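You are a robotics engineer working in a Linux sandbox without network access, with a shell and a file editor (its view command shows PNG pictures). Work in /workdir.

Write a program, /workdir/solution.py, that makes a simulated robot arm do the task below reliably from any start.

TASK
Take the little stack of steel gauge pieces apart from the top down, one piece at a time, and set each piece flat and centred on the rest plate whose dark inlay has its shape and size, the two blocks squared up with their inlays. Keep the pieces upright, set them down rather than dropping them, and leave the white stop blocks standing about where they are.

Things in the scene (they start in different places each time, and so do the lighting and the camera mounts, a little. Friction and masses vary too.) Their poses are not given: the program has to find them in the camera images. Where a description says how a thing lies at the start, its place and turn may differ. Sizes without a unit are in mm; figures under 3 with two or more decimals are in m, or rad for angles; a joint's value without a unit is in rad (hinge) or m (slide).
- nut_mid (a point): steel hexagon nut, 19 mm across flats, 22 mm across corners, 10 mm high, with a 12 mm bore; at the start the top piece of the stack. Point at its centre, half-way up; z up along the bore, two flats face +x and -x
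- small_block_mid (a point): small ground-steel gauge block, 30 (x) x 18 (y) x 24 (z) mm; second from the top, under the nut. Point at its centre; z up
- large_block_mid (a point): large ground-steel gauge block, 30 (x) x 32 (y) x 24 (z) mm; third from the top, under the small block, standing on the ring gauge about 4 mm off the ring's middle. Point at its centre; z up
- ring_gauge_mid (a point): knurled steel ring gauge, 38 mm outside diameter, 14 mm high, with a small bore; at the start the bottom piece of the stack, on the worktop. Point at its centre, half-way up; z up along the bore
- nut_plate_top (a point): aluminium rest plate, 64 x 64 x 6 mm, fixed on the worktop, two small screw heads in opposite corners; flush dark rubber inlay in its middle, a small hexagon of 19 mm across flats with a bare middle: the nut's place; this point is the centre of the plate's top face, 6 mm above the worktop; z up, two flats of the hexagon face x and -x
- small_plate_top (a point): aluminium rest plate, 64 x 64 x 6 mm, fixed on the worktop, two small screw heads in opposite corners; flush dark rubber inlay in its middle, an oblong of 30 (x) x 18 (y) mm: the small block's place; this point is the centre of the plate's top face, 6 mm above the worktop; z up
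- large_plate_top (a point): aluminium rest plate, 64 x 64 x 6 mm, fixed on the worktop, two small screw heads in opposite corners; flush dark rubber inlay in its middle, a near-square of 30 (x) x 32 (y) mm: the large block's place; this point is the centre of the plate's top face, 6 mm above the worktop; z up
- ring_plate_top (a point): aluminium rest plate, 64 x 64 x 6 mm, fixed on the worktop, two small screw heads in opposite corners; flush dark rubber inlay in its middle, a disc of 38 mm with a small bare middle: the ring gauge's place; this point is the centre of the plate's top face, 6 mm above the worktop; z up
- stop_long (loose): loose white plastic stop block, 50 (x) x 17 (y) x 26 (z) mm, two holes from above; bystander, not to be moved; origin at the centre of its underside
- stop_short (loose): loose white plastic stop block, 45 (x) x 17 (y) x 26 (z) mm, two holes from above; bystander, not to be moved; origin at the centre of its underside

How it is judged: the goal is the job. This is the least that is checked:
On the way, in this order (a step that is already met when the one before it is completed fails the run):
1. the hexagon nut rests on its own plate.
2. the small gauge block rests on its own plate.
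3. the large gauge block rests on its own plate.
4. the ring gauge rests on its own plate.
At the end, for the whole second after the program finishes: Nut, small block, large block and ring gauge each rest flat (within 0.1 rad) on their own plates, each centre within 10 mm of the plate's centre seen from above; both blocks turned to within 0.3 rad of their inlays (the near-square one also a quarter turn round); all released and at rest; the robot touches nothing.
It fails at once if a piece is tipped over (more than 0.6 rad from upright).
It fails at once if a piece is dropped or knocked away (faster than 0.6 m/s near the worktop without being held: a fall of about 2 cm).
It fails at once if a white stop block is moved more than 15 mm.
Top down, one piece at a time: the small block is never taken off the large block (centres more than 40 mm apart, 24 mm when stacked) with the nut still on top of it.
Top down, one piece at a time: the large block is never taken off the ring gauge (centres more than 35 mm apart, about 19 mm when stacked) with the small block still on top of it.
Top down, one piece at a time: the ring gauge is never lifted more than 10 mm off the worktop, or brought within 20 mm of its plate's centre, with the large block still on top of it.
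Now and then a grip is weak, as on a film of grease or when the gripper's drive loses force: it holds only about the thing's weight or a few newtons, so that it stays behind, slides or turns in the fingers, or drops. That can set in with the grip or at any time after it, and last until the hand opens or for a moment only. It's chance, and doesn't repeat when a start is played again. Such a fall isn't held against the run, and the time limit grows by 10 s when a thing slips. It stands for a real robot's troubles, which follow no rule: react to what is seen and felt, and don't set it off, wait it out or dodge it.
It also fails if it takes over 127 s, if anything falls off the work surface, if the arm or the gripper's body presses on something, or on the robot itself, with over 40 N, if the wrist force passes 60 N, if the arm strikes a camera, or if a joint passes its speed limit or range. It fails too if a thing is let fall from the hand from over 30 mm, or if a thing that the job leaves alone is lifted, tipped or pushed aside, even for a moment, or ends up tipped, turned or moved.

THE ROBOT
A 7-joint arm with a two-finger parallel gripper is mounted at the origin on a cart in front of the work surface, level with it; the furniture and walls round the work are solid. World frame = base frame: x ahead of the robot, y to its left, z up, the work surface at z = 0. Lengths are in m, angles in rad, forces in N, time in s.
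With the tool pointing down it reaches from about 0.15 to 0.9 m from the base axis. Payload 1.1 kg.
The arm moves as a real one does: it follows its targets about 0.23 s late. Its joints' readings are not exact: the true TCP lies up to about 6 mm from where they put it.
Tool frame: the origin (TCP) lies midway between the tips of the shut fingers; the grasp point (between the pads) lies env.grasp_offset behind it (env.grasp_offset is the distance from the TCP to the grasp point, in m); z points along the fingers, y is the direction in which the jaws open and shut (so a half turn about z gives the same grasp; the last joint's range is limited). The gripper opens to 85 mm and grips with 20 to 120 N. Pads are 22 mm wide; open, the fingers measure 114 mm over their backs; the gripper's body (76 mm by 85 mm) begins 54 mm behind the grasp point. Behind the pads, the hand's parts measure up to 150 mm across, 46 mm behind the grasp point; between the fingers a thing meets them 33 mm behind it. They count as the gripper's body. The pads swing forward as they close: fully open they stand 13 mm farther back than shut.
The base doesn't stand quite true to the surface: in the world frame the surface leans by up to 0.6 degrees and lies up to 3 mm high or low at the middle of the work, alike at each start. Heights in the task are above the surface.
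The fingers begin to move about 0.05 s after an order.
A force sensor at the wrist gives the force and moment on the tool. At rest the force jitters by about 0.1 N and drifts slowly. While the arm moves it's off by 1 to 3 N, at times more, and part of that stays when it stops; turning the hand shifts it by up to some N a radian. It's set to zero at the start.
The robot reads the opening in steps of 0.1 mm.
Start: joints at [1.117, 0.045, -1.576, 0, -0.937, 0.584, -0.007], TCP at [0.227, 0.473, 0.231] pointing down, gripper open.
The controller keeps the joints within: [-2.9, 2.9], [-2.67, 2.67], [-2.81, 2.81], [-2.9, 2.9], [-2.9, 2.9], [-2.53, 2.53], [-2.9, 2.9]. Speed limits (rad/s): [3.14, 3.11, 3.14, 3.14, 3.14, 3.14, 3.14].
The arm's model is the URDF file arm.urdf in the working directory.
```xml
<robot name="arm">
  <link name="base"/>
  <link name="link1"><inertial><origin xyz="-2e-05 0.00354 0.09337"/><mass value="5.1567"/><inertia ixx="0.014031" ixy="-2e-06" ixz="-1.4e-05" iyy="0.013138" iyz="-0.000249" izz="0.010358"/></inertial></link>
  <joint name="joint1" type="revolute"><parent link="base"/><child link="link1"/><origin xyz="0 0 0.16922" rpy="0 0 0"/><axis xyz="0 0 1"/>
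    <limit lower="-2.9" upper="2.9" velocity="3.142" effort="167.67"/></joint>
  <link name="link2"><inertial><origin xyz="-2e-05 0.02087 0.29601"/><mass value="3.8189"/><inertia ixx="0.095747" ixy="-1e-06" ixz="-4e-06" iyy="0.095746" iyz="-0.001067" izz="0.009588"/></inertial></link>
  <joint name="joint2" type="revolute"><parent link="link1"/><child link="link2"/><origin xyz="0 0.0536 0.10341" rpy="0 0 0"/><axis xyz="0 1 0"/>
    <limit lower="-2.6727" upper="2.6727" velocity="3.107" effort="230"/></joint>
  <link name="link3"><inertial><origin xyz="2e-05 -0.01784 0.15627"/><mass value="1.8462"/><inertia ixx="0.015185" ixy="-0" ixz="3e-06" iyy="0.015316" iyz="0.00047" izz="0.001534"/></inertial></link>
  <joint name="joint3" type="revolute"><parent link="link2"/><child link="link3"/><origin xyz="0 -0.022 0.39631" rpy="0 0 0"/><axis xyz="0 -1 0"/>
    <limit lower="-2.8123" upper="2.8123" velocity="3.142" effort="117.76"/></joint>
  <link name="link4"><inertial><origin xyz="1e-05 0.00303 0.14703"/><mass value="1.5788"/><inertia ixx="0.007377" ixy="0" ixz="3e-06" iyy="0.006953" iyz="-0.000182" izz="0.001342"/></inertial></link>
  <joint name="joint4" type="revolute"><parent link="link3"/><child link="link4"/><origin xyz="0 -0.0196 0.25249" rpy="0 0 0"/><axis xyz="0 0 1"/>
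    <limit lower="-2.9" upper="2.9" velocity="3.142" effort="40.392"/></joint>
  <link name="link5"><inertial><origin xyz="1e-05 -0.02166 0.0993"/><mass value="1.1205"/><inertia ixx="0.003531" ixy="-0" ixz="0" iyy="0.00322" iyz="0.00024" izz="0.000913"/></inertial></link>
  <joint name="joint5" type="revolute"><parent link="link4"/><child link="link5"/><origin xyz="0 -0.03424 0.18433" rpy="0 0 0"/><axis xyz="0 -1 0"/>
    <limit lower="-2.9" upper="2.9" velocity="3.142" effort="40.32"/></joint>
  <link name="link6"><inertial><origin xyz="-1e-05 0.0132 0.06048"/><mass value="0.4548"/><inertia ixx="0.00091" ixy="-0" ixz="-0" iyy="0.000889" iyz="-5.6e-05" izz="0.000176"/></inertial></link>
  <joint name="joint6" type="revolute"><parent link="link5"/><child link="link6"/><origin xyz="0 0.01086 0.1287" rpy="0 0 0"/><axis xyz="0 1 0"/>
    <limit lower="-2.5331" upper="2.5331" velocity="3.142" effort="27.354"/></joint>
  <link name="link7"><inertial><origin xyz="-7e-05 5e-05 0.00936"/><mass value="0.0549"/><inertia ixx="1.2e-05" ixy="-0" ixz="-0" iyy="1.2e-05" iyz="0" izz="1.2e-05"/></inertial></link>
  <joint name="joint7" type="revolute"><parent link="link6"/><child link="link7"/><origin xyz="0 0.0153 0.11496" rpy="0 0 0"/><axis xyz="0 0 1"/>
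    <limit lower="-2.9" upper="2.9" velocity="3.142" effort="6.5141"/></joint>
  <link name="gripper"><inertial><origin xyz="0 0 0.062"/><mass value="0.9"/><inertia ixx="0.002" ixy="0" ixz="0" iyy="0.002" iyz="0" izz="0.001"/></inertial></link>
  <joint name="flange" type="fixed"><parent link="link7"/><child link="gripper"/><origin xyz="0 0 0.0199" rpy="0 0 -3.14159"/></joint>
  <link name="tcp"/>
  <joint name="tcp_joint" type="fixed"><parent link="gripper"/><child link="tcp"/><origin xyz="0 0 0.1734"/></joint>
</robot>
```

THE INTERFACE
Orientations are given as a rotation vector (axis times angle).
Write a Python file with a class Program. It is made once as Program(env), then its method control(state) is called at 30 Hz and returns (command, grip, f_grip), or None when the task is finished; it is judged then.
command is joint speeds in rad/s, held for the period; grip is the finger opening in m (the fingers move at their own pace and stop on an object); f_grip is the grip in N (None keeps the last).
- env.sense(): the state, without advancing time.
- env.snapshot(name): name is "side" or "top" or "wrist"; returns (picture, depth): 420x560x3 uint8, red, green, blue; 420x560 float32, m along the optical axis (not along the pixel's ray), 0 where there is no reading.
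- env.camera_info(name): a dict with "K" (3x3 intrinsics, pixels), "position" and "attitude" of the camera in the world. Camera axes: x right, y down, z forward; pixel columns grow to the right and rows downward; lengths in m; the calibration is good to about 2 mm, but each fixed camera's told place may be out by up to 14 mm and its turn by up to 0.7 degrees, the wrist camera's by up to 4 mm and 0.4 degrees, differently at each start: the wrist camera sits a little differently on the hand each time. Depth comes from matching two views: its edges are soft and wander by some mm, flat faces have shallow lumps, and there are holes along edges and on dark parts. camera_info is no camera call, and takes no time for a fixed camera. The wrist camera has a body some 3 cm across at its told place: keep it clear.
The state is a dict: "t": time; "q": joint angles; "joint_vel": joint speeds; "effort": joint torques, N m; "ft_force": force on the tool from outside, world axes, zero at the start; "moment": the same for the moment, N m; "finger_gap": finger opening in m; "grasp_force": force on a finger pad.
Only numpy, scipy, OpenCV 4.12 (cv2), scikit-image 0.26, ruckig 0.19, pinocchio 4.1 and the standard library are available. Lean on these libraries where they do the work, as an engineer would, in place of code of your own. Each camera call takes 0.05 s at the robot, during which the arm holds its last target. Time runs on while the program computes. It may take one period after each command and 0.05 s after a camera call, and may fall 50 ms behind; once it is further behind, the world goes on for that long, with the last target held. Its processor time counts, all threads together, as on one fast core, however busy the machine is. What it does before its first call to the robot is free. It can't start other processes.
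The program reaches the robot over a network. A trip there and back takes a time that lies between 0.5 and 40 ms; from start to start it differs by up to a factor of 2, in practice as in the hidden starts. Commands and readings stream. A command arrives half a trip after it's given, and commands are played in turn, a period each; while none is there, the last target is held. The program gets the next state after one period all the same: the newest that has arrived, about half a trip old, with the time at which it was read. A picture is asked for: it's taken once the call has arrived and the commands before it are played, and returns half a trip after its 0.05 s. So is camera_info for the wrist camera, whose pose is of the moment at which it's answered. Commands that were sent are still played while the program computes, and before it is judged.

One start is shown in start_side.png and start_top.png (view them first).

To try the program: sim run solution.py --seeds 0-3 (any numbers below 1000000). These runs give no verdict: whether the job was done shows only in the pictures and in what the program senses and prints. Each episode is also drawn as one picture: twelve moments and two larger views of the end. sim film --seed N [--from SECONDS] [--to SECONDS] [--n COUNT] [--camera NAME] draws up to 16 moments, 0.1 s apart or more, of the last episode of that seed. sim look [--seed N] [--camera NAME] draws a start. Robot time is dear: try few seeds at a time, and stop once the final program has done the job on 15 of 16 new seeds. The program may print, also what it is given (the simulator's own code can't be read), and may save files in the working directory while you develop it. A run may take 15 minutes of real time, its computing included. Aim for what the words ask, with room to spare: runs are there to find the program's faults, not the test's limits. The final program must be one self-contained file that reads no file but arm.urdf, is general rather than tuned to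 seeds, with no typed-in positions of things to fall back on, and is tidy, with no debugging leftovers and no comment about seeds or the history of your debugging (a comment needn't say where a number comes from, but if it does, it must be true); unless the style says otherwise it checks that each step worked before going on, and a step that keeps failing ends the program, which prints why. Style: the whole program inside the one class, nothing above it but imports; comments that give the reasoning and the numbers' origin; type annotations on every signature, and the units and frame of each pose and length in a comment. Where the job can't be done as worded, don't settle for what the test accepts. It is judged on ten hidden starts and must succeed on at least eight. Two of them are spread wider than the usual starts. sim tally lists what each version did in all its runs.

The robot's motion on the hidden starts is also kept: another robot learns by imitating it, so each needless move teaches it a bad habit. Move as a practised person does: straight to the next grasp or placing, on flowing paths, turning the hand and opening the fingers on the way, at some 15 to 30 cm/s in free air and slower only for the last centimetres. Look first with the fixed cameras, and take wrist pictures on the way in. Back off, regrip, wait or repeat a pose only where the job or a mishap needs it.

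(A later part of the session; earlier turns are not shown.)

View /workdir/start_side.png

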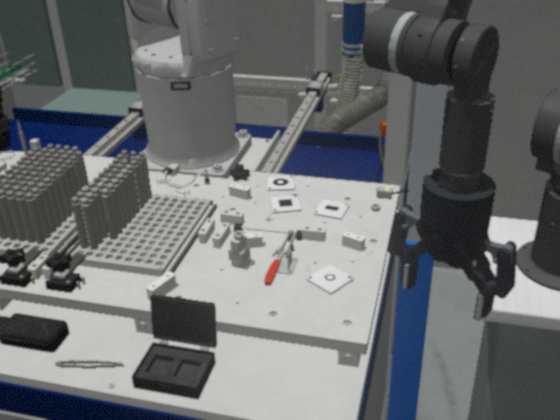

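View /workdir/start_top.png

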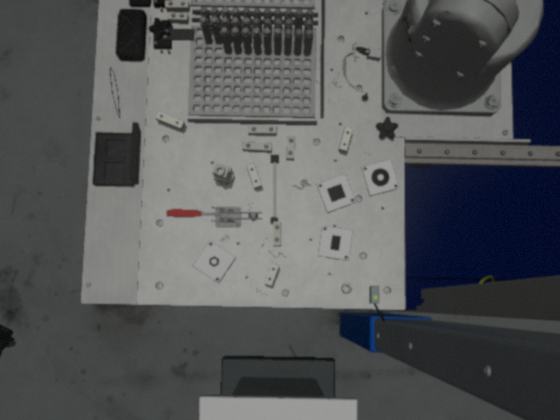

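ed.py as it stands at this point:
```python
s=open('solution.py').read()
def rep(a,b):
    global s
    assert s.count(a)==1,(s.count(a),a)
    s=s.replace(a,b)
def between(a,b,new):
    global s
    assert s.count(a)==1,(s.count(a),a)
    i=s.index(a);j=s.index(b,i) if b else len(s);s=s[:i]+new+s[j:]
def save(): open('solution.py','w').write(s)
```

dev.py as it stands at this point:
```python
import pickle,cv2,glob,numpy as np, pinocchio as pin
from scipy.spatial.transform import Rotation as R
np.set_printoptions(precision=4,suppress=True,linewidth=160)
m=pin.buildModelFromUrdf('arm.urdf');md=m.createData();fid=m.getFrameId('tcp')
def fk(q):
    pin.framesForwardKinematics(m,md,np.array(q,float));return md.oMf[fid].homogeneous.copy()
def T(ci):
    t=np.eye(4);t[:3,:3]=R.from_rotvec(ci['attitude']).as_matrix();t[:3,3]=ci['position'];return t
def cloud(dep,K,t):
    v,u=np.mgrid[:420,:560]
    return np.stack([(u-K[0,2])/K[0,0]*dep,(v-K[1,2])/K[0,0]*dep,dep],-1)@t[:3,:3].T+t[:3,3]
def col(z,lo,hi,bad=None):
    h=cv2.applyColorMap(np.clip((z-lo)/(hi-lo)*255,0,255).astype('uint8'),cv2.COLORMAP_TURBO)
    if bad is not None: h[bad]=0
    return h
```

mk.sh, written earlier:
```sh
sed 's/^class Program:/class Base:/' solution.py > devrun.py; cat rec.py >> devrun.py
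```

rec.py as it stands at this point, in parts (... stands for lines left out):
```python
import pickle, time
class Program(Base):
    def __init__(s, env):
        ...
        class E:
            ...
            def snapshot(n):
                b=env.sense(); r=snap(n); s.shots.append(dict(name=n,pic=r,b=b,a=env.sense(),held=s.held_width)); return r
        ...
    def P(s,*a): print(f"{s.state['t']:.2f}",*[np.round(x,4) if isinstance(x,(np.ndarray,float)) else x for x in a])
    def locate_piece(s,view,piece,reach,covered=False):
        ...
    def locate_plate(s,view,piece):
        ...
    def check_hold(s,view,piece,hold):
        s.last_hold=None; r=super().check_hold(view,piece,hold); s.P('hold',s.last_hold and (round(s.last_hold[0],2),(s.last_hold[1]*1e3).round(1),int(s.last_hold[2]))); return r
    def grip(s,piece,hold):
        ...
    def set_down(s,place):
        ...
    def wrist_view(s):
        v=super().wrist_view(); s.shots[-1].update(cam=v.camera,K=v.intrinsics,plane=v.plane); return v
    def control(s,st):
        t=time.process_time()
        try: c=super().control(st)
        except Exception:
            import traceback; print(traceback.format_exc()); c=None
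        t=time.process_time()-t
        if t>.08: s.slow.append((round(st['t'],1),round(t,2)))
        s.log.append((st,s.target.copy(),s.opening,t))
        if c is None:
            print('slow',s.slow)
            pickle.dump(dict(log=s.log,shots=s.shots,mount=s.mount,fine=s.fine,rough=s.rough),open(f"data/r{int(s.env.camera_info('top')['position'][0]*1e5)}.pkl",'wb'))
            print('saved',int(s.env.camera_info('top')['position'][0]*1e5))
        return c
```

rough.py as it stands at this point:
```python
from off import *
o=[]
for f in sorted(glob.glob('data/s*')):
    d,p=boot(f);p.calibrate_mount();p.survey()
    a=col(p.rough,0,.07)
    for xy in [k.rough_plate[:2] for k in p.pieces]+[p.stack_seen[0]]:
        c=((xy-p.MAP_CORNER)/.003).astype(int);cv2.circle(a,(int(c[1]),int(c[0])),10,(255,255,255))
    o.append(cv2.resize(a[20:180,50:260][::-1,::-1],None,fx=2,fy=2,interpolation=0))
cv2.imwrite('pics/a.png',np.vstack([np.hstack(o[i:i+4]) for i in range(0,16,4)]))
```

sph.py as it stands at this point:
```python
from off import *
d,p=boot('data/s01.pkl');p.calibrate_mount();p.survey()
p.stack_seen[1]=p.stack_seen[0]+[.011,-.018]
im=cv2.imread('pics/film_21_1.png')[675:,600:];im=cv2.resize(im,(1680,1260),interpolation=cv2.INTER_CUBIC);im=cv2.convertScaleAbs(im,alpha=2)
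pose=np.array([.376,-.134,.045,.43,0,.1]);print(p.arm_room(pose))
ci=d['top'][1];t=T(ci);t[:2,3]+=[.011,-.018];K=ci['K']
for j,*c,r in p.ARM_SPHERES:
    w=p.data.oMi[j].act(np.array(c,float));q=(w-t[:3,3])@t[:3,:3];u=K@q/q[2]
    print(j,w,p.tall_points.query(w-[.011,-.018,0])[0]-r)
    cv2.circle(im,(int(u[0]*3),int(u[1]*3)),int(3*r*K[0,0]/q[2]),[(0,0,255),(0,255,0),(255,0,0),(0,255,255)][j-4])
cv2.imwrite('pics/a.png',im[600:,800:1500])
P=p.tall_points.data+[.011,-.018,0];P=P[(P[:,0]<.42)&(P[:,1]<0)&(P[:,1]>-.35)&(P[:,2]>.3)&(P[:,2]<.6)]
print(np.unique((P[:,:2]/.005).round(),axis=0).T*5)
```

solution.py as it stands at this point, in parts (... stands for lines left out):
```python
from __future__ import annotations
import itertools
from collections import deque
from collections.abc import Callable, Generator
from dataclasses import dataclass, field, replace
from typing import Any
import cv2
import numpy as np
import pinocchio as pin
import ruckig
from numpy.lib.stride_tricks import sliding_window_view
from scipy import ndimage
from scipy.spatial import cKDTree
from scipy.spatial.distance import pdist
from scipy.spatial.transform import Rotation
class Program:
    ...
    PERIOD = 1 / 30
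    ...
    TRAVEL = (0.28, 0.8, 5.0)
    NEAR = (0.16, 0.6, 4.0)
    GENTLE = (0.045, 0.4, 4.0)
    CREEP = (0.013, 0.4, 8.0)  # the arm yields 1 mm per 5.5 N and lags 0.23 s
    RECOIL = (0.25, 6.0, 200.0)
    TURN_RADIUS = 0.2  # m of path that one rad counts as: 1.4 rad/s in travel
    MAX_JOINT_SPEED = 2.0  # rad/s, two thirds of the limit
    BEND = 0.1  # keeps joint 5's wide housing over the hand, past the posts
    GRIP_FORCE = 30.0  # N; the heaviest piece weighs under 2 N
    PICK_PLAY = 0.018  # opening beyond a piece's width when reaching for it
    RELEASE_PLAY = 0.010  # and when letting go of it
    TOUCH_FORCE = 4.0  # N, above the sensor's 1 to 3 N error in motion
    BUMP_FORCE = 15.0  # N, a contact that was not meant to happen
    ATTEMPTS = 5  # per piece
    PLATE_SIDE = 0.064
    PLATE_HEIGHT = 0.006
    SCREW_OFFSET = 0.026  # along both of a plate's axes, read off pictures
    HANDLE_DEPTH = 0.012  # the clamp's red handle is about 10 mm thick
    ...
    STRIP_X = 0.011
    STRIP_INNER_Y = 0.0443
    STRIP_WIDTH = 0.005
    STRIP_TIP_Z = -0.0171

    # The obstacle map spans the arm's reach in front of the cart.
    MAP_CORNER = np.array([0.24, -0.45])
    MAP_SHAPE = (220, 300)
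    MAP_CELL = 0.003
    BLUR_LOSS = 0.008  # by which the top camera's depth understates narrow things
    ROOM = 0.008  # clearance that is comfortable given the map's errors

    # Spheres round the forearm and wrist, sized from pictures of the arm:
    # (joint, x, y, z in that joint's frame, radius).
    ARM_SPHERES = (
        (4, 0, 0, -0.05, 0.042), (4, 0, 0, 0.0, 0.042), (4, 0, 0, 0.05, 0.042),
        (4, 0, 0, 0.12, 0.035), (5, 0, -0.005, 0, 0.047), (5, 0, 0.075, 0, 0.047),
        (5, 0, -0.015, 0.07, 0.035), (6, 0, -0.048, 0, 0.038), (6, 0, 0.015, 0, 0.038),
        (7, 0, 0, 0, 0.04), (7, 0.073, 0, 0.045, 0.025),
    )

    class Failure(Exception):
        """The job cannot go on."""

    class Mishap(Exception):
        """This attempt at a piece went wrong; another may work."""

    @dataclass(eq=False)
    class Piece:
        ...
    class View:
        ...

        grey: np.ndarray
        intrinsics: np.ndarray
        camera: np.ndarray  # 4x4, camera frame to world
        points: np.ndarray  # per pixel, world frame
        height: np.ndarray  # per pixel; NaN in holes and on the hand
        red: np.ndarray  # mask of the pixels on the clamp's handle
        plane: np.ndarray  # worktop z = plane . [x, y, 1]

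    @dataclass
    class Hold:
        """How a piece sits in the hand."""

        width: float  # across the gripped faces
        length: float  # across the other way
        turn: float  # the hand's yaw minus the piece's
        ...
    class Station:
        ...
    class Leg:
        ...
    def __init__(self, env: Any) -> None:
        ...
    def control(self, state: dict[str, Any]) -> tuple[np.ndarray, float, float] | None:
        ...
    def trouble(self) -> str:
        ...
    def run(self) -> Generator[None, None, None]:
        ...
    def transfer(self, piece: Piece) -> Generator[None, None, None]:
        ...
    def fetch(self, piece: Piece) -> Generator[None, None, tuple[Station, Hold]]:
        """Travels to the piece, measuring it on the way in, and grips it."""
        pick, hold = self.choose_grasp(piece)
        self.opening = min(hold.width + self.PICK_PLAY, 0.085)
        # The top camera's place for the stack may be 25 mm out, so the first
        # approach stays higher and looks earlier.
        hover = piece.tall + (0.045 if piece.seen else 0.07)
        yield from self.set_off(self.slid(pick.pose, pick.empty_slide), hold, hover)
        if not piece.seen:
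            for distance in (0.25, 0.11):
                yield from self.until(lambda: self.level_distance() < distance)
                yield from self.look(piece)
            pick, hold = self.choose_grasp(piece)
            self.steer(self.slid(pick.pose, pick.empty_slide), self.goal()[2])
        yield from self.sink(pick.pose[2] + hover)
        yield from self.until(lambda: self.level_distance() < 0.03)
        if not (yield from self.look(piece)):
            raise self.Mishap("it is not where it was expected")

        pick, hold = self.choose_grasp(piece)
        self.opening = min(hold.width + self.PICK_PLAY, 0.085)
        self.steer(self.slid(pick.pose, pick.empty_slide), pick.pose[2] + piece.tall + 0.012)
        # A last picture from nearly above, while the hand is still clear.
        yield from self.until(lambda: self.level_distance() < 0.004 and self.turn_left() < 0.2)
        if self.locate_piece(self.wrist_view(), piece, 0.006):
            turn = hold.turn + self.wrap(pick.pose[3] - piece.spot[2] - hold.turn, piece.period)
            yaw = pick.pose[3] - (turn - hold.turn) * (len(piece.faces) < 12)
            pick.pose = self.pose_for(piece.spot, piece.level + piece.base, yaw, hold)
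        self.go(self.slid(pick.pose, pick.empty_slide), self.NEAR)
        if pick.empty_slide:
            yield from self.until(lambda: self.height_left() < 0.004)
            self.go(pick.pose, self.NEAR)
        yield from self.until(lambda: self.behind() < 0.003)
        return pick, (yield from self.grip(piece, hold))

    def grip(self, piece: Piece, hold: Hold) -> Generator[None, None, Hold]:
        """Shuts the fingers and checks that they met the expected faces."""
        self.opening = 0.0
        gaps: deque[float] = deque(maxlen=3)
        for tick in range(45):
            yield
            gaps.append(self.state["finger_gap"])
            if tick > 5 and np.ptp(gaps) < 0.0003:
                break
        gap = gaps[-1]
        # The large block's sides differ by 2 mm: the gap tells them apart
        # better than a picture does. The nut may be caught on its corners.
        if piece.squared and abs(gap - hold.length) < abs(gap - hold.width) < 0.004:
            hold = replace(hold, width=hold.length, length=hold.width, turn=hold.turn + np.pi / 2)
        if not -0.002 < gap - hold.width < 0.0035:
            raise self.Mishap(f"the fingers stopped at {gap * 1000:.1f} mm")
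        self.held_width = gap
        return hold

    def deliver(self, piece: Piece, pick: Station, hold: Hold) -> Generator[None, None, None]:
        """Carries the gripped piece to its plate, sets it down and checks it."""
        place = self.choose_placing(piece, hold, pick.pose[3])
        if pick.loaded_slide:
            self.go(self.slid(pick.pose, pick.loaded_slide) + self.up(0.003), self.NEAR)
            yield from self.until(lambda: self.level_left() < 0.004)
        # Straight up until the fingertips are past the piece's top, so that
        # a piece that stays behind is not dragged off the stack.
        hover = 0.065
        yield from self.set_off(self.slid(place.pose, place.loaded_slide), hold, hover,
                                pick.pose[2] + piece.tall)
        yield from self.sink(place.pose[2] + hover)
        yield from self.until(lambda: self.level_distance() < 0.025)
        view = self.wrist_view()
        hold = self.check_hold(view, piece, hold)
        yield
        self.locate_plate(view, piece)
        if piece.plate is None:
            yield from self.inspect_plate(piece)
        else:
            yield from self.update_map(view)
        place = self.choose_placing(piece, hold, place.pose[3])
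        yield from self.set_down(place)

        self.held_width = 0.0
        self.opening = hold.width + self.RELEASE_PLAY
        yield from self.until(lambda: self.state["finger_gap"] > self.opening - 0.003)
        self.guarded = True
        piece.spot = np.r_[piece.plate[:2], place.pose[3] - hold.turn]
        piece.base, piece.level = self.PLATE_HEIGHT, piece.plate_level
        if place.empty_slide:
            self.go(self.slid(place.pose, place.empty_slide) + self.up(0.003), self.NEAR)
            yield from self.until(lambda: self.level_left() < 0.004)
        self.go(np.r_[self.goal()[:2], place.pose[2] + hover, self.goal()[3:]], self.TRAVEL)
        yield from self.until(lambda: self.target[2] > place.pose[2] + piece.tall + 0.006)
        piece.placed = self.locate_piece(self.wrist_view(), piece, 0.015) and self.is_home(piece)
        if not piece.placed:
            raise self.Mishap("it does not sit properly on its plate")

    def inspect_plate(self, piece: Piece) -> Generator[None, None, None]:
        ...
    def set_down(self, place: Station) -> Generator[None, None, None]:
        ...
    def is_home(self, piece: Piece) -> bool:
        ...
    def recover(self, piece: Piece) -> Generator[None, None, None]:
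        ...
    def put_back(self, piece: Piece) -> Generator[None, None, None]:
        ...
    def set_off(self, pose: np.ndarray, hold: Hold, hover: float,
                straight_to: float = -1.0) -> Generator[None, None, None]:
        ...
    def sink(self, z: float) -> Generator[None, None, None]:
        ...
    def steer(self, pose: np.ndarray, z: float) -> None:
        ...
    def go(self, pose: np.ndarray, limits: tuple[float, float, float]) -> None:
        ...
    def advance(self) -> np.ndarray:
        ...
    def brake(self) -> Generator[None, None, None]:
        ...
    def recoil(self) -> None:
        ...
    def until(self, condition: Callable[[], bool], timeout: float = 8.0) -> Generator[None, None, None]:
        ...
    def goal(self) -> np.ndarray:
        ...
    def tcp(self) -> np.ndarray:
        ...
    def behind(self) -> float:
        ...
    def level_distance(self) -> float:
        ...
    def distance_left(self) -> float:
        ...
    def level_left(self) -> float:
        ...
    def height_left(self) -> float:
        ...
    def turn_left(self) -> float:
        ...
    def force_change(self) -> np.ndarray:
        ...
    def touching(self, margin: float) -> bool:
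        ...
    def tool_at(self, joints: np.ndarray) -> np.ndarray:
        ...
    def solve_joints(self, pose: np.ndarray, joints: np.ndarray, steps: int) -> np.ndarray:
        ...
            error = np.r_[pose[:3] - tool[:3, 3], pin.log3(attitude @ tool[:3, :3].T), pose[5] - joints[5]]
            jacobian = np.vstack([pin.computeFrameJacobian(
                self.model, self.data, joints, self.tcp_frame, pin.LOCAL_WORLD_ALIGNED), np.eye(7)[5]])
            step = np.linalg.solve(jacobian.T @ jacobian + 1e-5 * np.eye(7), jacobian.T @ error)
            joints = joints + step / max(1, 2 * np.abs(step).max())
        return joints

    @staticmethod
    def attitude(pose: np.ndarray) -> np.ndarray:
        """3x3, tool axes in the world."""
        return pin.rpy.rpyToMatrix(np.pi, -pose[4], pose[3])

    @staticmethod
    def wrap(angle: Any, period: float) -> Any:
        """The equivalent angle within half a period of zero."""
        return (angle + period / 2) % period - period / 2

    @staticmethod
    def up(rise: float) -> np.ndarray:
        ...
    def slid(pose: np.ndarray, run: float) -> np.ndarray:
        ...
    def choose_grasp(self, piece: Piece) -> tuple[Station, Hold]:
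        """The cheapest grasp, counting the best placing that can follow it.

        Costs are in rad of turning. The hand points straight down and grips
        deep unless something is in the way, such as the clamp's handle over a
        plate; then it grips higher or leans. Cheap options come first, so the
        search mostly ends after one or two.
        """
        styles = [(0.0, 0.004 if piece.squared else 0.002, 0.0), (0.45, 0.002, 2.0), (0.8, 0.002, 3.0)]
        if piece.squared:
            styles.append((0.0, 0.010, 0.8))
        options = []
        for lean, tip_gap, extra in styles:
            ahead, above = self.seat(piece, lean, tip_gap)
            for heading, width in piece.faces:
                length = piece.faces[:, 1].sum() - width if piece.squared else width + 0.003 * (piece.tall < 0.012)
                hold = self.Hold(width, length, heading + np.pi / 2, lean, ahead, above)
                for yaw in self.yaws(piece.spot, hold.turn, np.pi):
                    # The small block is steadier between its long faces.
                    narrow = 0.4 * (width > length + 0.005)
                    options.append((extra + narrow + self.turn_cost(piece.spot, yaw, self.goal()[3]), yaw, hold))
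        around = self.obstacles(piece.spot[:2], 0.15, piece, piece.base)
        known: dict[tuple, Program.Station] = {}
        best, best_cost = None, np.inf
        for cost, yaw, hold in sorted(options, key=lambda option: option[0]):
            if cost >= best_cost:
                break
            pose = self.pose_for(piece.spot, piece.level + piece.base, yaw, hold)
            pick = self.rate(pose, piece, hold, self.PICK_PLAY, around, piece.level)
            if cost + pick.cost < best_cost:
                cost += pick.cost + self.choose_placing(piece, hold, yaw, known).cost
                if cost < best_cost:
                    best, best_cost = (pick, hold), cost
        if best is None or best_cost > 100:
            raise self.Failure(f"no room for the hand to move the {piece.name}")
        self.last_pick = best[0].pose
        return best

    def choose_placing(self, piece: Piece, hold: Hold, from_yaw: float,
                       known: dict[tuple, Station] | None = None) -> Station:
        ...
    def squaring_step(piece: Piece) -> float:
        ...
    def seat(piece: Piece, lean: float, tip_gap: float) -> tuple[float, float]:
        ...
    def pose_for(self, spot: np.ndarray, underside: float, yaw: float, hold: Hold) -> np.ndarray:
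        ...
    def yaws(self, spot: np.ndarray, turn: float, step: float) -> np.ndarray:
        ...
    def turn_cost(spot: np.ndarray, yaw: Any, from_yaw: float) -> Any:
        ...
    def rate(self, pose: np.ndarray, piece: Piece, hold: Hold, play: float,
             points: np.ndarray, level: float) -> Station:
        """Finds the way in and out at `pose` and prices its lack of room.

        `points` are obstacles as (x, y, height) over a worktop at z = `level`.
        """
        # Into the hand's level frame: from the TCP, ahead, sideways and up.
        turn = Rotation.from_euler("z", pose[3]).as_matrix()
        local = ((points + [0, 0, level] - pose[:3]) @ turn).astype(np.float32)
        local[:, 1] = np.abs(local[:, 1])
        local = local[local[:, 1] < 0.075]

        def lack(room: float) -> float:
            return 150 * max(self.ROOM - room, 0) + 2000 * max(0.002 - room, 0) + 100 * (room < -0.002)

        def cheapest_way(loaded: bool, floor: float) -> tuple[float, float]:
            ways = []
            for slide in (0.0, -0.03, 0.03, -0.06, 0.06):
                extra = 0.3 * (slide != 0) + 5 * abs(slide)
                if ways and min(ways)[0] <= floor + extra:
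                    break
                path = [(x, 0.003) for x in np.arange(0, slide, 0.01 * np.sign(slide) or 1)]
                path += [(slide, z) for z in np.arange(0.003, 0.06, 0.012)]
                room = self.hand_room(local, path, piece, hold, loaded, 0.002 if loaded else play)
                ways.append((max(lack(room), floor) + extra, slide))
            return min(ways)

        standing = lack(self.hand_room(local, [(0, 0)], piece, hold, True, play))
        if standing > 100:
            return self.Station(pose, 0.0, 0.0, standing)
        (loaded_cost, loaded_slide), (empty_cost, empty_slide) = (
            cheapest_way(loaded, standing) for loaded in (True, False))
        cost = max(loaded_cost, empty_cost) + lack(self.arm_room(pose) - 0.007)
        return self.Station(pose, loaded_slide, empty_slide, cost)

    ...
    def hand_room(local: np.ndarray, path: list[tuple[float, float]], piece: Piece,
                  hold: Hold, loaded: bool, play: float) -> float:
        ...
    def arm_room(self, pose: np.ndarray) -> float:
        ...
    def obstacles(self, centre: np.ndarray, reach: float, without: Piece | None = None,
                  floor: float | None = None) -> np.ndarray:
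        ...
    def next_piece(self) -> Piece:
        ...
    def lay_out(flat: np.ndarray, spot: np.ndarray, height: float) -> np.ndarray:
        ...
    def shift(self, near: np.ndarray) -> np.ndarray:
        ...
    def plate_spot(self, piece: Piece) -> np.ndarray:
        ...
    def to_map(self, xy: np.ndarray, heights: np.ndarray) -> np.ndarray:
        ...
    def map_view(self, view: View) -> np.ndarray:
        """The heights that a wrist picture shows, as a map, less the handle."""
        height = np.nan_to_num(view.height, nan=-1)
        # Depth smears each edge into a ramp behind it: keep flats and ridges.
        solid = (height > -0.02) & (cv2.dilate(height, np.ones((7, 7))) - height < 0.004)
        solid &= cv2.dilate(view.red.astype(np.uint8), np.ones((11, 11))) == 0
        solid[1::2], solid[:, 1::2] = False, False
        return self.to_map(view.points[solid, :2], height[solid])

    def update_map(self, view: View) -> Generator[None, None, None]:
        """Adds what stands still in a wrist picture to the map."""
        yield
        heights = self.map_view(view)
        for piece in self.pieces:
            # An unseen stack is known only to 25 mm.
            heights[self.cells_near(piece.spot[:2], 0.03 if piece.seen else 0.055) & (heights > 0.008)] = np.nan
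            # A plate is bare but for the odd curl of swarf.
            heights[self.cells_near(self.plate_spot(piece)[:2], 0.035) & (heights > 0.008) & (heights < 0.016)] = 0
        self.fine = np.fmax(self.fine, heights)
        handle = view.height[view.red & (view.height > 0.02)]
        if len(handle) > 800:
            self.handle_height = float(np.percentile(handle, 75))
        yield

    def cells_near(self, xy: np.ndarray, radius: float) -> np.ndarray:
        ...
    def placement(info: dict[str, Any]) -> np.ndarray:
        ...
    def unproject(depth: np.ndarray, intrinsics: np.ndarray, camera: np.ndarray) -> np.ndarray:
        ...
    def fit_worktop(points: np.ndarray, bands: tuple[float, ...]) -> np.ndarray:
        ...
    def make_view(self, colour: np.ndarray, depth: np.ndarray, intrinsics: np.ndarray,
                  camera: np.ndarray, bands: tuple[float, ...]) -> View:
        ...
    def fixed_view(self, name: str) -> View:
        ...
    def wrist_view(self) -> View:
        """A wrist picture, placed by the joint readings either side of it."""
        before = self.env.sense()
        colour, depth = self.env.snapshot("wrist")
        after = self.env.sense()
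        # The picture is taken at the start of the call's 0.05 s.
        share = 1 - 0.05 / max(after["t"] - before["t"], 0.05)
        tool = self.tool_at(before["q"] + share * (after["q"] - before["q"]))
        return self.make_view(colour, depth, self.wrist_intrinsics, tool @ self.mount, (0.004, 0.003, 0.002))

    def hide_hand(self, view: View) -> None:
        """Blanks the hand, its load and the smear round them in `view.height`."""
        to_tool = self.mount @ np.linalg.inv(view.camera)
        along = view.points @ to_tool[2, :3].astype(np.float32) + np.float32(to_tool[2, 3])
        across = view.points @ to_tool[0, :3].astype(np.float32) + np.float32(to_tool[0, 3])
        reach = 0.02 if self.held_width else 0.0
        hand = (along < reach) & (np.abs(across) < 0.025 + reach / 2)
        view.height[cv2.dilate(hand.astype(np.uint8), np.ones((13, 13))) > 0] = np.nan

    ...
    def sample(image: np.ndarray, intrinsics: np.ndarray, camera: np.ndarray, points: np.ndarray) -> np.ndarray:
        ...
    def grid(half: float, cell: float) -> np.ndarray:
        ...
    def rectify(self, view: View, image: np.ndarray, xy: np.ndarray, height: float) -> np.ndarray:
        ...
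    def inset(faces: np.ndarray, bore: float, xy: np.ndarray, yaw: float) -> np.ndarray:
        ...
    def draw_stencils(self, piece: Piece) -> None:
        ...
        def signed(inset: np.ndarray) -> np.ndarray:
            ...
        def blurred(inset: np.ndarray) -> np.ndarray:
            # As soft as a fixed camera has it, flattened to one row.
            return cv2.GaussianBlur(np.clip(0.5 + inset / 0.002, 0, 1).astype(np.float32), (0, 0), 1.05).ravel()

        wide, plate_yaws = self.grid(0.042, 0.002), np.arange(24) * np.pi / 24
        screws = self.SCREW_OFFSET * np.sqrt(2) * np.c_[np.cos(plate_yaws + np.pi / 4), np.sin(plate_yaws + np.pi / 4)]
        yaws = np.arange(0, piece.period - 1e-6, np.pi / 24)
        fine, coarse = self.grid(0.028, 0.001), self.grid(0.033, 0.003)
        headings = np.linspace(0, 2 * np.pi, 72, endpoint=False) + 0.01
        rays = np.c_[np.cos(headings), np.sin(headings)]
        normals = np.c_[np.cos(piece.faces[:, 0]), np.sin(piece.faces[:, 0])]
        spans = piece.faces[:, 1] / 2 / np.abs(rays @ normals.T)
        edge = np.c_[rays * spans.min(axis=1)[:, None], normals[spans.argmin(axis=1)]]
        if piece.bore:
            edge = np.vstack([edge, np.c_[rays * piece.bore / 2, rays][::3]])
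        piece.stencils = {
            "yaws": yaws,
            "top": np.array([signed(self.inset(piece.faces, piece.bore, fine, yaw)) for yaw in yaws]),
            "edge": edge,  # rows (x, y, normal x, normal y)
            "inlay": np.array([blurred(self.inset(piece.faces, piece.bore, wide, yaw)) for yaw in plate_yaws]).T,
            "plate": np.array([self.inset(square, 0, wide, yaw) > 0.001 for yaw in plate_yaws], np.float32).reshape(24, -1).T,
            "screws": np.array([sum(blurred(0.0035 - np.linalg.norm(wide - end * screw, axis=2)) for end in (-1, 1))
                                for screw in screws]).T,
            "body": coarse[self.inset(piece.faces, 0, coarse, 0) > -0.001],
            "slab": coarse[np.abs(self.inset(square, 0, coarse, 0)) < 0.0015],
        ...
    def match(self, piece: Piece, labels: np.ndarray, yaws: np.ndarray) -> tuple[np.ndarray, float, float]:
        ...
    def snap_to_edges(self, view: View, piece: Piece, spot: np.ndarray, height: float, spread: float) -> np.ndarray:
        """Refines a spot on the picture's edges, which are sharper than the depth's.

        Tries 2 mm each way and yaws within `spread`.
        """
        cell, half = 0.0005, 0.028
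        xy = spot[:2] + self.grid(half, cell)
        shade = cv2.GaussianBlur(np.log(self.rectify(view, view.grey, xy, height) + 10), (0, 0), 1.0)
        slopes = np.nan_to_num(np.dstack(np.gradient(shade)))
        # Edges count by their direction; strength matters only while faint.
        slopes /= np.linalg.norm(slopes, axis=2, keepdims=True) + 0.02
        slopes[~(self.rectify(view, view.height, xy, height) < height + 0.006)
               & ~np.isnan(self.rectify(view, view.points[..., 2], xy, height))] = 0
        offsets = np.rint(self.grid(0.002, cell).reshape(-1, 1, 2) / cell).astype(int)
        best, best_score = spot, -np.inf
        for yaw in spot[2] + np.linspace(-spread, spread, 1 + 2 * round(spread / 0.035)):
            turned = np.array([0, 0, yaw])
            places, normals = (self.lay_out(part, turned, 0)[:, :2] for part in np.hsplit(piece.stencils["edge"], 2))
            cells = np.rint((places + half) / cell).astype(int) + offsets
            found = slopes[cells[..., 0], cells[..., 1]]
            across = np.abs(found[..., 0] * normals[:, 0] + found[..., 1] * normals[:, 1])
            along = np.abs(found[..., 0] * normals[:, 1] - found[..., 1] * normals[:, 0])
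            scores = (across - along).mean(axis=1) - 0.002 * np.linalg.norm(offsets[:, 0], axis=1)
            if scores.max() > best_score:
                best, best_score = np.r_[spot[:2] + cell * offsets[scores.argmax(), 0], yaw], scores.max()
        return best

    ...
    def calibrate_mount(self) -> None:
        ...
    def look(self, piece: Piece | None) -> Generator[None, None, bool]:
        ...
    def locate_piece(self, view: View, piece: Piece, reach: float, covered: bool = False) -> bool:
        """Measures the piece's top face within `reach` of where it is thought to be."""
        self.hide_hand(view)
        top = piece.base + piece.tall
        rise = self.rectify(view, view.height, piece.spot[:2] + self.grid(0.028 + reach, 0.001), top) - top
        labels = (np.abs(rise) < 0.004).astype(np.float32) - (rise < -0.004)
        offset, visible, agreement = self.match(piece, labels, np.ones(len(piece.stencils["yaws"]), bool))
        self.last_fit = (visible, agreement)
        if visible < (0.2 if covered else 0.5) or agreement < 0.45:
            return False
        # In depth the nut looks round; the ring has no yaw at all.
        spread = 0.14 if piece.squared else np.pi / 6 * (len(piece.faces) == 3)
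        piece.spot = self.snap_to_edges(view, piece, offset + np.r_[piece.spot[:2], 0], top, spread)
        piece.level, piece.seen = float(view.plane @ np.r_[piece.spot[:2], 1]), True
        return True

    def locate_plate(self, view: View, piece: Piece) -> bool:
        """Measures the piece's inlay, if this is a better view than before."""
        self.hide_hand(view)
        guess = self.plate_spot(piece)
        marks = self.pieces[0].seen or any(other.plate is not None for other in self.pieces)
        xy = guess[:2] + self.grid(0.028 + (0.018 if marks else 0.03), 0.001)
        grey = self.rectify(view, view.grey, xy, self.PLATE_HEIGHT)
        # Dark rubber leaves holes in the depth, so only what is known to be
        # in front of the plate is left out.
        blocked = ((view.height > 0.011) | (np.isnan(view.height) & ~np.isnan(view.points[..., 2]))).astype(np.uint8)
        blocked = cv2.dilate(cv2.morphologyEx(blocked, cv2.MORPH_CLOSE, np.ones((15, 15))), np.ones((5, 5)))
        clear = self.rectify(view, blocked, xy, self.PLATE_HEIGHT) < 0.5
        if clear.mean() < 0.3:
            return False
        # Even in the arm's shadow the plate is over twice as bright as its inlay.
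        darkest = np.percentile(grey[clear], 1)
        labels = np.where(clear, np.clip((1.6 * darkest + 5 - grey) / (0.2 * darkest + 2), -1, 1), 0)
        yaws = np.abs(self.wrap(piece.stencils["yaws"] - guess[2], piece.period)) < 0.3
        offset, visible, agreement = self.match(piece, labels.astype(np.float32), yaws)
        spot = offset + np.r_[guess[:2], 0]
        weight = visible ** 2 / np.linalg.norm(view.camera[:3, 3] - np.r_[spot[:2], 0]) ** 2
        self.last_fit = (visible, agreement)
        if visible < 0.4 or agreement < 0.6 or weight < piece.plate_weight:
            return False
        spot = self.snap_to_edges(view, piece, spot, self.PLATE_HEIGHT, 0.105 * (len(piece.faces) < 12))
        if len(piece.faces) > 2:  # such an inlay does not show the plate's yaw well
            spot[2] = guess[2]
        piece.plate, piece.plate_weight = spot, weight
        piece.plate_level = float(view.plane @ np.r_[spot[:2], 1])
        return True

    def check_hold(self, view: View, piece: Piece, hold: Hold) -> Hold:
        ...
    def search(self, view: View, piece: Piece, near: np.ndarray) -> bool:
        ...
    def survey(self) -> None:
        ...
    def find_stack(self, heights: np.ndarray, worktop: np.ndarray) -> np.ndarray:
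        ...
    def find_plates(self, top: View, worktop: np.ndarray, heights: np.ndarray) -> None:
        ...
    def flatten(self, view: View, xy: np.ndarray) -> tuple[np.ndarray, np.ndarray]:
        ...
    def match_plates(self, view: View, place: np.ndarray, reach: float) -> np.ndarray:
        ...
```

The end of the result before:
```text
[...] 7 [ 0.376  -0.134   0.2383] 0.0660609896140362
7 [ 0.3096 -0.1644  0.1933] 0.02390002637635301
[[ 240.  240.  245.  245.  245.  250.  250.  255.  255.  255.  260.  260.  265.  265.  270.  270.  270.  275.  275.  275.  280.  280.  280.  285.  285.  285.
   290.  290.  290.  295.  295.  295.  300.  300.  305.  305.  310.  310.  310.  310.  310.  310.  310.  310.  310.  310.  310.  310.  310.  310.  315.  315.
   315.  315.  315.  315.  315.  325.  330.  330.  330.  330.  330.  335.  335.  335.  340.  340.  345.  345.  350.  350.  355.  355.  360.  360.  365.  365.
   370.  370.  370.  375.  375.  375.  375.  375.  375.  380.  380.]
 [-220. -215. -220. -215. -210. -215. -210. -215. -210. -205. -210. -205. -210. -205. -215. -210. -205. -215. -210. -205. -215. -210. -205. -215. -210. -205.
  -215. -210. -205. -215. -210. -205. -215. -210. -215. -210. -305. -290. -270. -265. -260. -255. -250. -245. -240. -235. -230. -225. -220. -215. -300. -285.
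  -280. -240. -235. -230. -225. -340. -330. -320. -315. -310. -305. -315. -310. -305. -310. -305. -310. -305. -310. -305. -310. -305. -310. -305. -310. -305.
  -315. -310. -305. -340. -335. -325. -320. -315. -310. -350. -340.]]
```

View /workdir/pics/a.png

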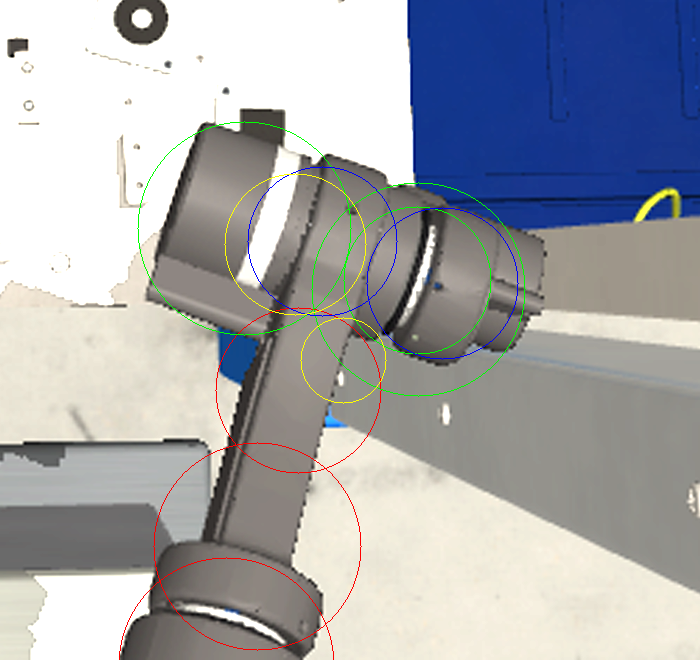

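```bash
cd /workdir; python - <<'E'
from ed import *
between("    ARM_SPHERES = (","    class Failure",'''    ARM_SPHERES = (
        (4, 0, 0, -0.05, 0.045), (4, 0, 0, 0.0, 0.045), (4, 0, 0, 0.05, 0.045), (4, 0, 0, 0.12, 0.035),
        (5, 0, -0.005, 0, 0.05), (5, 0, 0.075, 0, 0.055), (5, 0, -0.025, 0.065, 0.045),
        (6, 0, -0.068, 0, 0.042), (6, 0, -0.025, 0, 0.042), (6, 0, 0.015, 0, 0.042),
        (7, 0, 0, 0, 0.04), (7, -0.073, 0, 0.045, 0.025),
    )

''')
between("    def hide_hand","    @staticmethod\n    def sample",'''    def hide_hand(self, view: View, gap: float) -> None:
        """Blanks the fingers, their load and the smear round them in `view.height`."""
        x, y, z = cv2.split(cv2.transform(view.points, (self.mount @ np.linalg.inv(view.camera))[:3]))  # tool frame
        hand = (z < 0) & (np.abs(x) < 0.025) & ((np.abs(y) > gap / 2 - 0.002) | (z < -0.05))
        if self.held_width:
            hand |= (z < 0.02) & (np.abs(x) < 0.035) & (np.abs(y) < gap / 2)
        # Holes in the black fingers belong to the hand as well.
        hand = cv2.morphologyEx(hand.astype(np.uint8), cv2.MORPH_CLOSE, np.ones((15, 15)))
        view.hand = cv2.dilate(hand, np.ones((11, 11))) > 0
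        view.height[view.hand] = np.nan

''')
s_=None
import ed
ed.s=ed.s.replace("        self.hide_hand(view)\n","")
rep("        plane: np.ndarray  # worktop z = plane . [x, y, 1]\n","        plane: np.ndarray  # worktop z = plane . [x, y, 1]\n        hand: np.ndarray | None = None  # mask of the pixels on the hand and its load\n")
rep("        return self.make_view(colour, depth, self.wrist_intrinsics, tool @ self.mount, (0.004, 0.003, 0.002))\n","""        view = self.make_view(colour, depth, self.wrist_intrinsics, tool @ self.mount, (0.004, 0.003, 0.002))
        self.hide_hand(view, before["finger_gap"])
        return view
""")
between("        slopes[~(self.rectify","        offsets = np.rint","""        slopes[self.rectify(view, view.hand | (view.height > height + 0.006), xy, height) > 0.5] = 0
""")
between("        blocked = ((view.height > 0.011)","        clear = ","""        blocked = cv2.dilate((view.hand | view.red | (view.height > 0.011)).astype(np.uint8), np.ones((5, 5)))
""")
rep("yield from self.until(lambda: self.target[2] > place.pose[2] + piece.tall + 0.006)","yield from self.until(lambda: self.tcp()[2] > place.pose[2] + 0.008)")
rep("if not -0.002 < gap - hold.width < 0.0035","if not -0.003 < gap - hold.width < 0.0035")
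rep('''"slab": coarse[np.abs(self.inset(square, 0, coarse, 0)) < 0.0015]''','''"slab": coarse[self.inset(square, 0, coarse, 0) > -0.0015]''')
save()
s=open('rec.py').read()
s=s.replace("s.shots[-1].update(cam=v.camera,K=v.intrinsics,plane=v.plane); return v","s.shots[-1].update(cam=v.camera,K=v.intrinsics,plane=v.plane); return v\n    def flush(s):\n        for x in s.shots[s.ns:]: pickle.dump(('shot',x),s.fh)\n        pickle.dump(('log',s.log[s.nl:],s.mount),s.fh); s.ns=len(s.shots); s.nl=len(s.log); s.fh.flush()")
s=s.replace("        s.env=E\n","        s.env=E; s.ns=s.nl=0; k=int(env.camera_info('top')['position'][0]*1e5); s.fh=open(f'data/r{k}.pkl','wb'); print('file',k)\n")
i=s.index("        if c is None:")
s=s[:i]+"        if c is None or len(s.log)%15==0: s.flush()\n        if c is None: print('slow',s.slow)\n        return c\n"
s=s.replace("round(s.last_hold[0],2)","round(float(s.last_hold[0]),2)")
open('rec.py','w').write(s)
E
cat >> dev.py <<'E'
def load(k):
    f=open(f'data/r{k}.pkl','rb');shots=[];log=[]
    while True:
        try:x=pickle.load(f)
        except EOFError:break
        if x[0]=='shot':shots.append(x[1])
        else: log+=x[1];mount=x[2]
    return shots,log,mount
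E
sh mk.sh; sim run devrun.py --seeds 1
```

```text
seed 1: ran (9.57 s, 0.18 s of it while the program computed)
  peaks (forces smoothed over 0.04 s; joint_speed as a share of its limit): {'wrist_N': 10.1, 'joint_speed': 0.17}
  printed:
    file 35417
    1.61 piece nut False [0.6   0.156 0.   ] d [0. 0. 0.] [0. 0.] lev 0.0
    1.69  plate small block True d [ 10.   -17.5    0.06] [0.99 0.95] lev -0.0031
    2.16 piece nut True [0.6115 0.1375 0.8814] d [ 11.5  -18.5    0.88] [0.98 0.88] lev -0.0044
    2.24 piece small block True [0.612  0.137  0.6545] d [ 0.5  -0.5  -0.23] [0.53 0.94] lev -0.0044
    2.67 piece nut True [0.613  0.1365 0.8552] d [ 1.5  -1.   -0.03] [1.   0.82] lev -0.0049
    2.77 piece small block True [0.6125 0.137  0.6895] d [0.5  0.   0.04] [0.52 0.78] lev -0.0049
    3.10 piece nut True [0.612  0.138  0.8552] d [-1.   1.5  0. ] [1.   0.76] lev -0.0047
    4.25 GRIP nut 0.0177 lean 0.0 yaw 0.3316 off [ 1.2 -0.3  1.6] [-0.2 -1.5  6.9]
    6.08 hold (0.0, array([-0.4, -1.7]), 186)
    6.17  plate nut True d [0.5 0.5 0. ] [0.99 0.98] lev -0.006
    7.60 DOWN [ 1.  -0.2  1.4] yaw 0.3316 cost 0.03 0.0 0.0
    8.17 piece nut True [ 0.6137 -0.1742  0.9163] d [ 0.  -1.   3.2] [1.   0.92] lev -0.0058 ERR [ 0.   -1.   -2.09]
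    Giving up: no room for the hand to move the small block
    slow [(0.0, 0.28), (8.2, 0.09)]
seed 1 drawn, picture: /workdir/pics/film_22_1.png
1 run
```

```bash
cd /workdir; sed -i "s/held=s.held_width)); return r/held=s.held_width,info=env.camera_info(n) if len(s.shots)<1 or n!='wrist' else None)); return r/" rec.py; cat > replay.py <<'E'
from dev import *
import solution,sys
class Env:
    def __init__(s,shots,fb=None): s.shots=shots;s.i=-1;s.next=False;s.fb=fb
    def snapshot(s,n):
        s.i+=1;assert s.shots[s.i]['name']==n;s.next=True;return s.shots[s.i]['pic']
    def sense(s):
        if s.next and s.shots[s.i]['name']=='wrist': s.next=False;return s.shots[s.i]['a']
        s.next=False
        return s.shots[s.i+1]['b']
    def camera_info(s,n): return s.shots[s.i].get('info') or s.fb[n][1]
def replay(k,fb=None,until=1e9,cls=None):
    shots,log,_=load(k);p=(cls or solution.Program)(Env(shots,fb))
    for st,*_ in log:
        if st['t']>until or p.control(st) is None: break
    return p,shots,log
def showmap(p,name='pics/a.png'):
    P=p.obstacles(np.array([.55,0]),.5);h=np.nan_to_num(p.to_map(P[:,:2],P[:,2]))
    a=col(h,0,.07);b=col(np.nan_to_num(p.fine),0,.07,np.isnan(p.fine))
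    cv2.imwrite(name,np.hstack([cv2.resize(x[20:180,50:260][::-1,::-1],None,fx=4,fy=4,interpolation=0) for x in (a,b)]))
E
python - <<'E'
from replay import *
p,shots,log=replay(35417,pickle.load(open('data/s01.pkl','rb')));showmap(p)
print([(k.spot,k.base,k.placed) for k in p.pieces])
E
```

View /workdir/pics/a.png

```text
Giving up: no room for the hand to move the small block
[(array([ 0.6138, -0.1737,  0.8465]), 0.006, True), (array([0.6125, 0.137 , 0.6895]), 0.038, False), (array([0.6125, 0.137 , 0.6895]), 0.014, False), (array([0.6125, 0.137 , 0.6895]), 0, False)]
```

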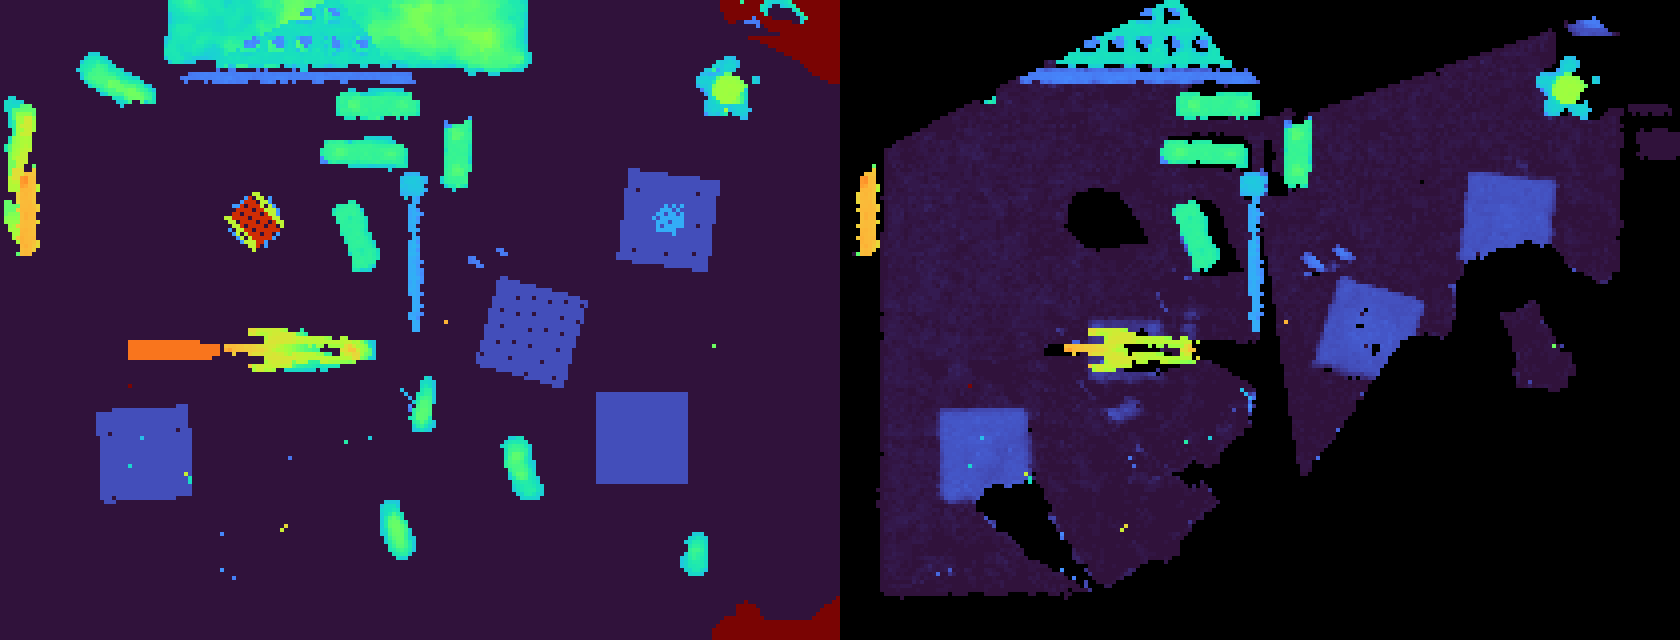

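```bash
cd /workdir; python - <<'E'
from ed import *
between("        height = np.nan_to_num(view.height, nan=-1)","    def update_map",'''        height = np.nan_to_num(view.height, nan=-1)
        # Depth smears each edge into a ramp behind it: keep flats and ridges.
        around = cv2.dilate(np.where(view.hand, 1, height), np.ones((7, 7)))
        solid = (height > -0.02) & (around - height < 0.004)
        solid &= cv2.dilate(view.red.astype(np.uint8), np.ones((11, 11))) == 0
        solid[1::2], solid[:, 1::2] = False, False
        heights = self.to_map(view.points[solid, :2], height[solid])
        # What is left of the smear is single cells; real things fill three.
        return np.minimum(heights, ndimage.rank_filter(np.nan_to_num(heights), -3, size=3) + 0.002)

''')
rep('''        if best is None or best_cost > 100:
            raise self.Failure(f"no room for the hand to move the {piece.name}")
''','')
rep('''        pick, hold = self.choose_grasp(piece)
        self.opening = min(hold.width + self.PICK_PLAY, 0.085)
        self.steer''','''        pick, hold = self.choose_grasp(piece)
        if pick.cost > self.BLOCKED:
            raise self.Failure(f"there is no room for the hand round the {piece.name}")
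        self.opening = min(hold.width + self.PICK_PLAY, 0.085)
        self.steer''')
rep('''        yield from self.set_down(place)

''','''        if place.cost > self.BLOCKED:
            raise self.Mishap("held like this it cannot reach its plate")
        yield from self.set_down(place)

''')
rep("+ 100 * (room < -0.002)","+ self.BLOCKED * (room < -0.002)")
rep("if standing > 100:","if standing > self.BLOCKED:")
rep("    ROOM = 0.008 ","    BLOCKED = 100.0  # cost of a pose at which the hand would hit something\n    ROOM = 0.008 ")
save()
E
sh mk.sh; sim run devrun.py --seeds 1
```

```text
seed 1: ran (41.17 s, 0.34 s of it while the program computed)
  peaks (forces smoothed over 0.04 s; joint_speed as a share of its limit): {'wrist_N': 16.92, 'joint_speed': 0.35}
  printed:
    file 35417
    1.70 piece nut False [0.6   0.156 0.   ] d [0. 0. 0.] [0. 0.] lev 0.0
    1.78  plate small block True d [ 10.   -17.5    0.06] [0.99 0.95] lev -0.0032
    2.25 piece nut True [0.6135 0.1355 0.8552] d [ 13.5  -20.5    0.86] [0.98 0.87] lev -0.0048
    2.34 piece small block True [0.6135 0.135  0.6545] d [ 0.  -0.5 -0.2] [0.53 0.94] lev -0.0048
    2.77 piece nut True [0.612  0.1375 0.8814] d [-1.5   2.    0.03] [0.95 0.77] lev -0.0047
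    2.86 piece small block True [0.612  0.137  0.6804] d [-1.5   2.    0.03] [0.47 0.81] lev -0.0047
    3.09 piece nut True [0.612  0.138  0.8901] d [0.   0.5  0.01] [0.94 0.81] lev -0.0048
    4.31 GRIP nut 0.0177 lean 0.0 yaw 0.3665 off [ 1.2 -0.3  1.6] [-0.5 -0.4  7.4]
    6.14 hold (0.0, array([-0.4, -1.7]), 201)
    6.22  plate nut True d [0. 1. 0.] [0.99 0.98] lev -0.006
    7.66 DOWN [ 1.  -0.3  1.4] yaw 0.3665 cost 0.03 0.0 0.0
    8.22 piece nut True [ 0.6136 -0.174   0.9163] d [ 0.   -1.    3.17] [1.   0.91] lev -0.0046 ERR [ 0.   -1.   -2.09]
    9.82 piece small block True [0.612  0.137  0.6895] d [0.   0.   0.01] [0.99 0.9 ] lev -0.0046
    9.90 piece large block True [0.615  0.1375 2.1294] d [3.   0.5  1.45] [0.29 0.87] lev -0.0046
    10.07 piece small block True [0.613  0.1365 0.6545] d [ 1.   -0.5  -0.04] [0.99 0.92] lev -0.0046
    11.28 GRIP small block 0.0172 lean 0.0 yaw 0.6545 off [1.1 0.1 1.7] [-0.4 -0.9  7.9]
    12.78 hold (0.0, array([-0.6, -1.3]), 784)
    14.23 DOWN [0.8 0.4 2.1] yaw 0.0609 cost 0.01 0.0 0.0
    14.80 piece small block True [0.437  0.2205 0.0609] d [-1.    1.    3.14] [1.   0.91] lev -0.0013 ERR [-1.  1.  0.]
    15.96 piece large block True [0.613  0.136  0.5586] d [-2.   -1.5  -1.57] [1.   0.95] lev -0.0044
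    16.04 piece ring gauge True [0.6165 0.141  0.1309] d [ 1.5  3.5 -2. ] [0.29 0.85] lev -0.0044
    16.27 piece large block True [0.613  0.1355 2.1644] d [ 0.   -0.5   1.61] [0.99 0.94] lev -0.0045
    large block, attempt 1: the hand bumped into something
    19.99 piece large block True [0.6137 0.1371 0.5586] d [-2.   -1.5   0.56] [1.   0.87] lev -0.0047
    19.99 piece large block False [0.7264 0.1959 0.    ] d [0. 0. 0.] [0.99 0.1 ] lev -0.0045
    19.99 piece large block False [0.729  0.2721 0.    ] d [0. 0. 0.] [0.99 0.03] lev -0.0045
    19.99 piece large block True [0.6137 0.1371 0.5586] d [0. 0. 0.] [0.99 0.85] lev -0.0047
    20.20 piece ring gauge False [0.6165 0.141  0.1309] d [0. 0. 0.] [0.15 0.73] lev -0.0044
    20.27 piece large block True [0.6137 0.1371 0.5586] d [0. 0. 0.] [0.98 0.87] lev -0.0047
    21.65 GRIP large block 0.0293 lean 0.0 yaw -1.0122 off [1.4 0.1 1.5] [-0.  -0.8 10.4]
    23.62 hold (0.0, array([-0.1, -1.5]), 1604)
    23.70  plate large block True d [1.5  1.   3.08] [0.99 0.96] lev -0.0044
    25.10 DOWN [ 0.9 -0.4  1.9] yaw -1.6317 cost 0.17 0.0 0.0
    25.67 piece large block True [ 0.453  -0.1507  3.0807] d [2.   0.5  6.28] [0.91 0.94] lev -0.004 ERR [2.  0.5 0. ]
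    27.32 piece ring gauge True [0.616  0.1395 0.1309] d [-0.5 -1.5  0. ] [1.   0.88] lev -0.0043
    27.54 piece ring gauge True [0.616  0.1395 0.1309] d [0. 0. 0.] [1.   0.83] lev -0.0044
    ring gauge, attempt 1: the hand bumped into something
    29.86 piece ring gauge True [0.6191 0.1389 0.1309] d [-1.5  -3.5   0.13] [1.   0.76] lev -0.0047
    29.86 piece ring gauge True [0.6191 0.1384 0.1309] d [ 0.  -0.5  0. ] [1.   0.76] lev -0.0047
    30.06 piece ring gauge True [0.6191 0.1389 0.1309] d [0.  0.5 0. ] [1.   0.79] lev -0.0047
    ring gauge, attempt 2: the hand bumped into something
    32.68 piece ring gauge True [0.6221 0.1387 0.1309] d [-1.   -3.5   0.13] [1.   0.87] lev -0.0047
    32.68 piece ring gauge True [0.6221 0.1392 0.1309] d [0.  0.5 0. ] [1.   0.77] lev -0.0047
    32.93 piece ring gauge True [0.6221 0.1392 0.1309] d [0. 0. 0.] [1.   0.78] lev -0.0047
    ring gauge, attempt 3: the hand bumped into something
    35.52 piece ring gauge True [0.6243 0.1397 0.1309] d [-2.   -3.5   0.13] [1.   0.77] lev -0.0048
    35.52 piece ring gauge True [0.6248 0.1397 0.1309] d [0.5 0.  0. ] [1.   0.84] lev -0.0048
    35.73 piece ring gauge True [0.6248 0.1397 0.1309] d [0. 0. 0.] [1.   0.77] lev -0.0048
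    ring gauge, attempt 4: the hand bumped into something
    38.31 piece ring gauge True [0.6275 0.1401 0.1309] d [-1.5  -3.    0.13] [1.  0.8] lev -0.0046
    38.31 piece ring gauge True [0.628  0.1396 0.1309] d [ 0.5 -0.5  0. ] [1.   0.77] lev -0.0048
    38.52 piece ring gauge True [0.6275 0.1401 0.1309] d [-0.5  0.5  0. ] [1.   0.79] lev -0.0048
    ring gauge, attempt 5: the hand bumped into something
    Giving up: the ring gauge went wrong 5 times
    slow [(0.0, 0.37), (20.0, 0.13), (29.9, 0.08), (32.7, 0.1)]
seed 1 drawn, picture: /workdir/pics/film_23_1.png
1 run
```

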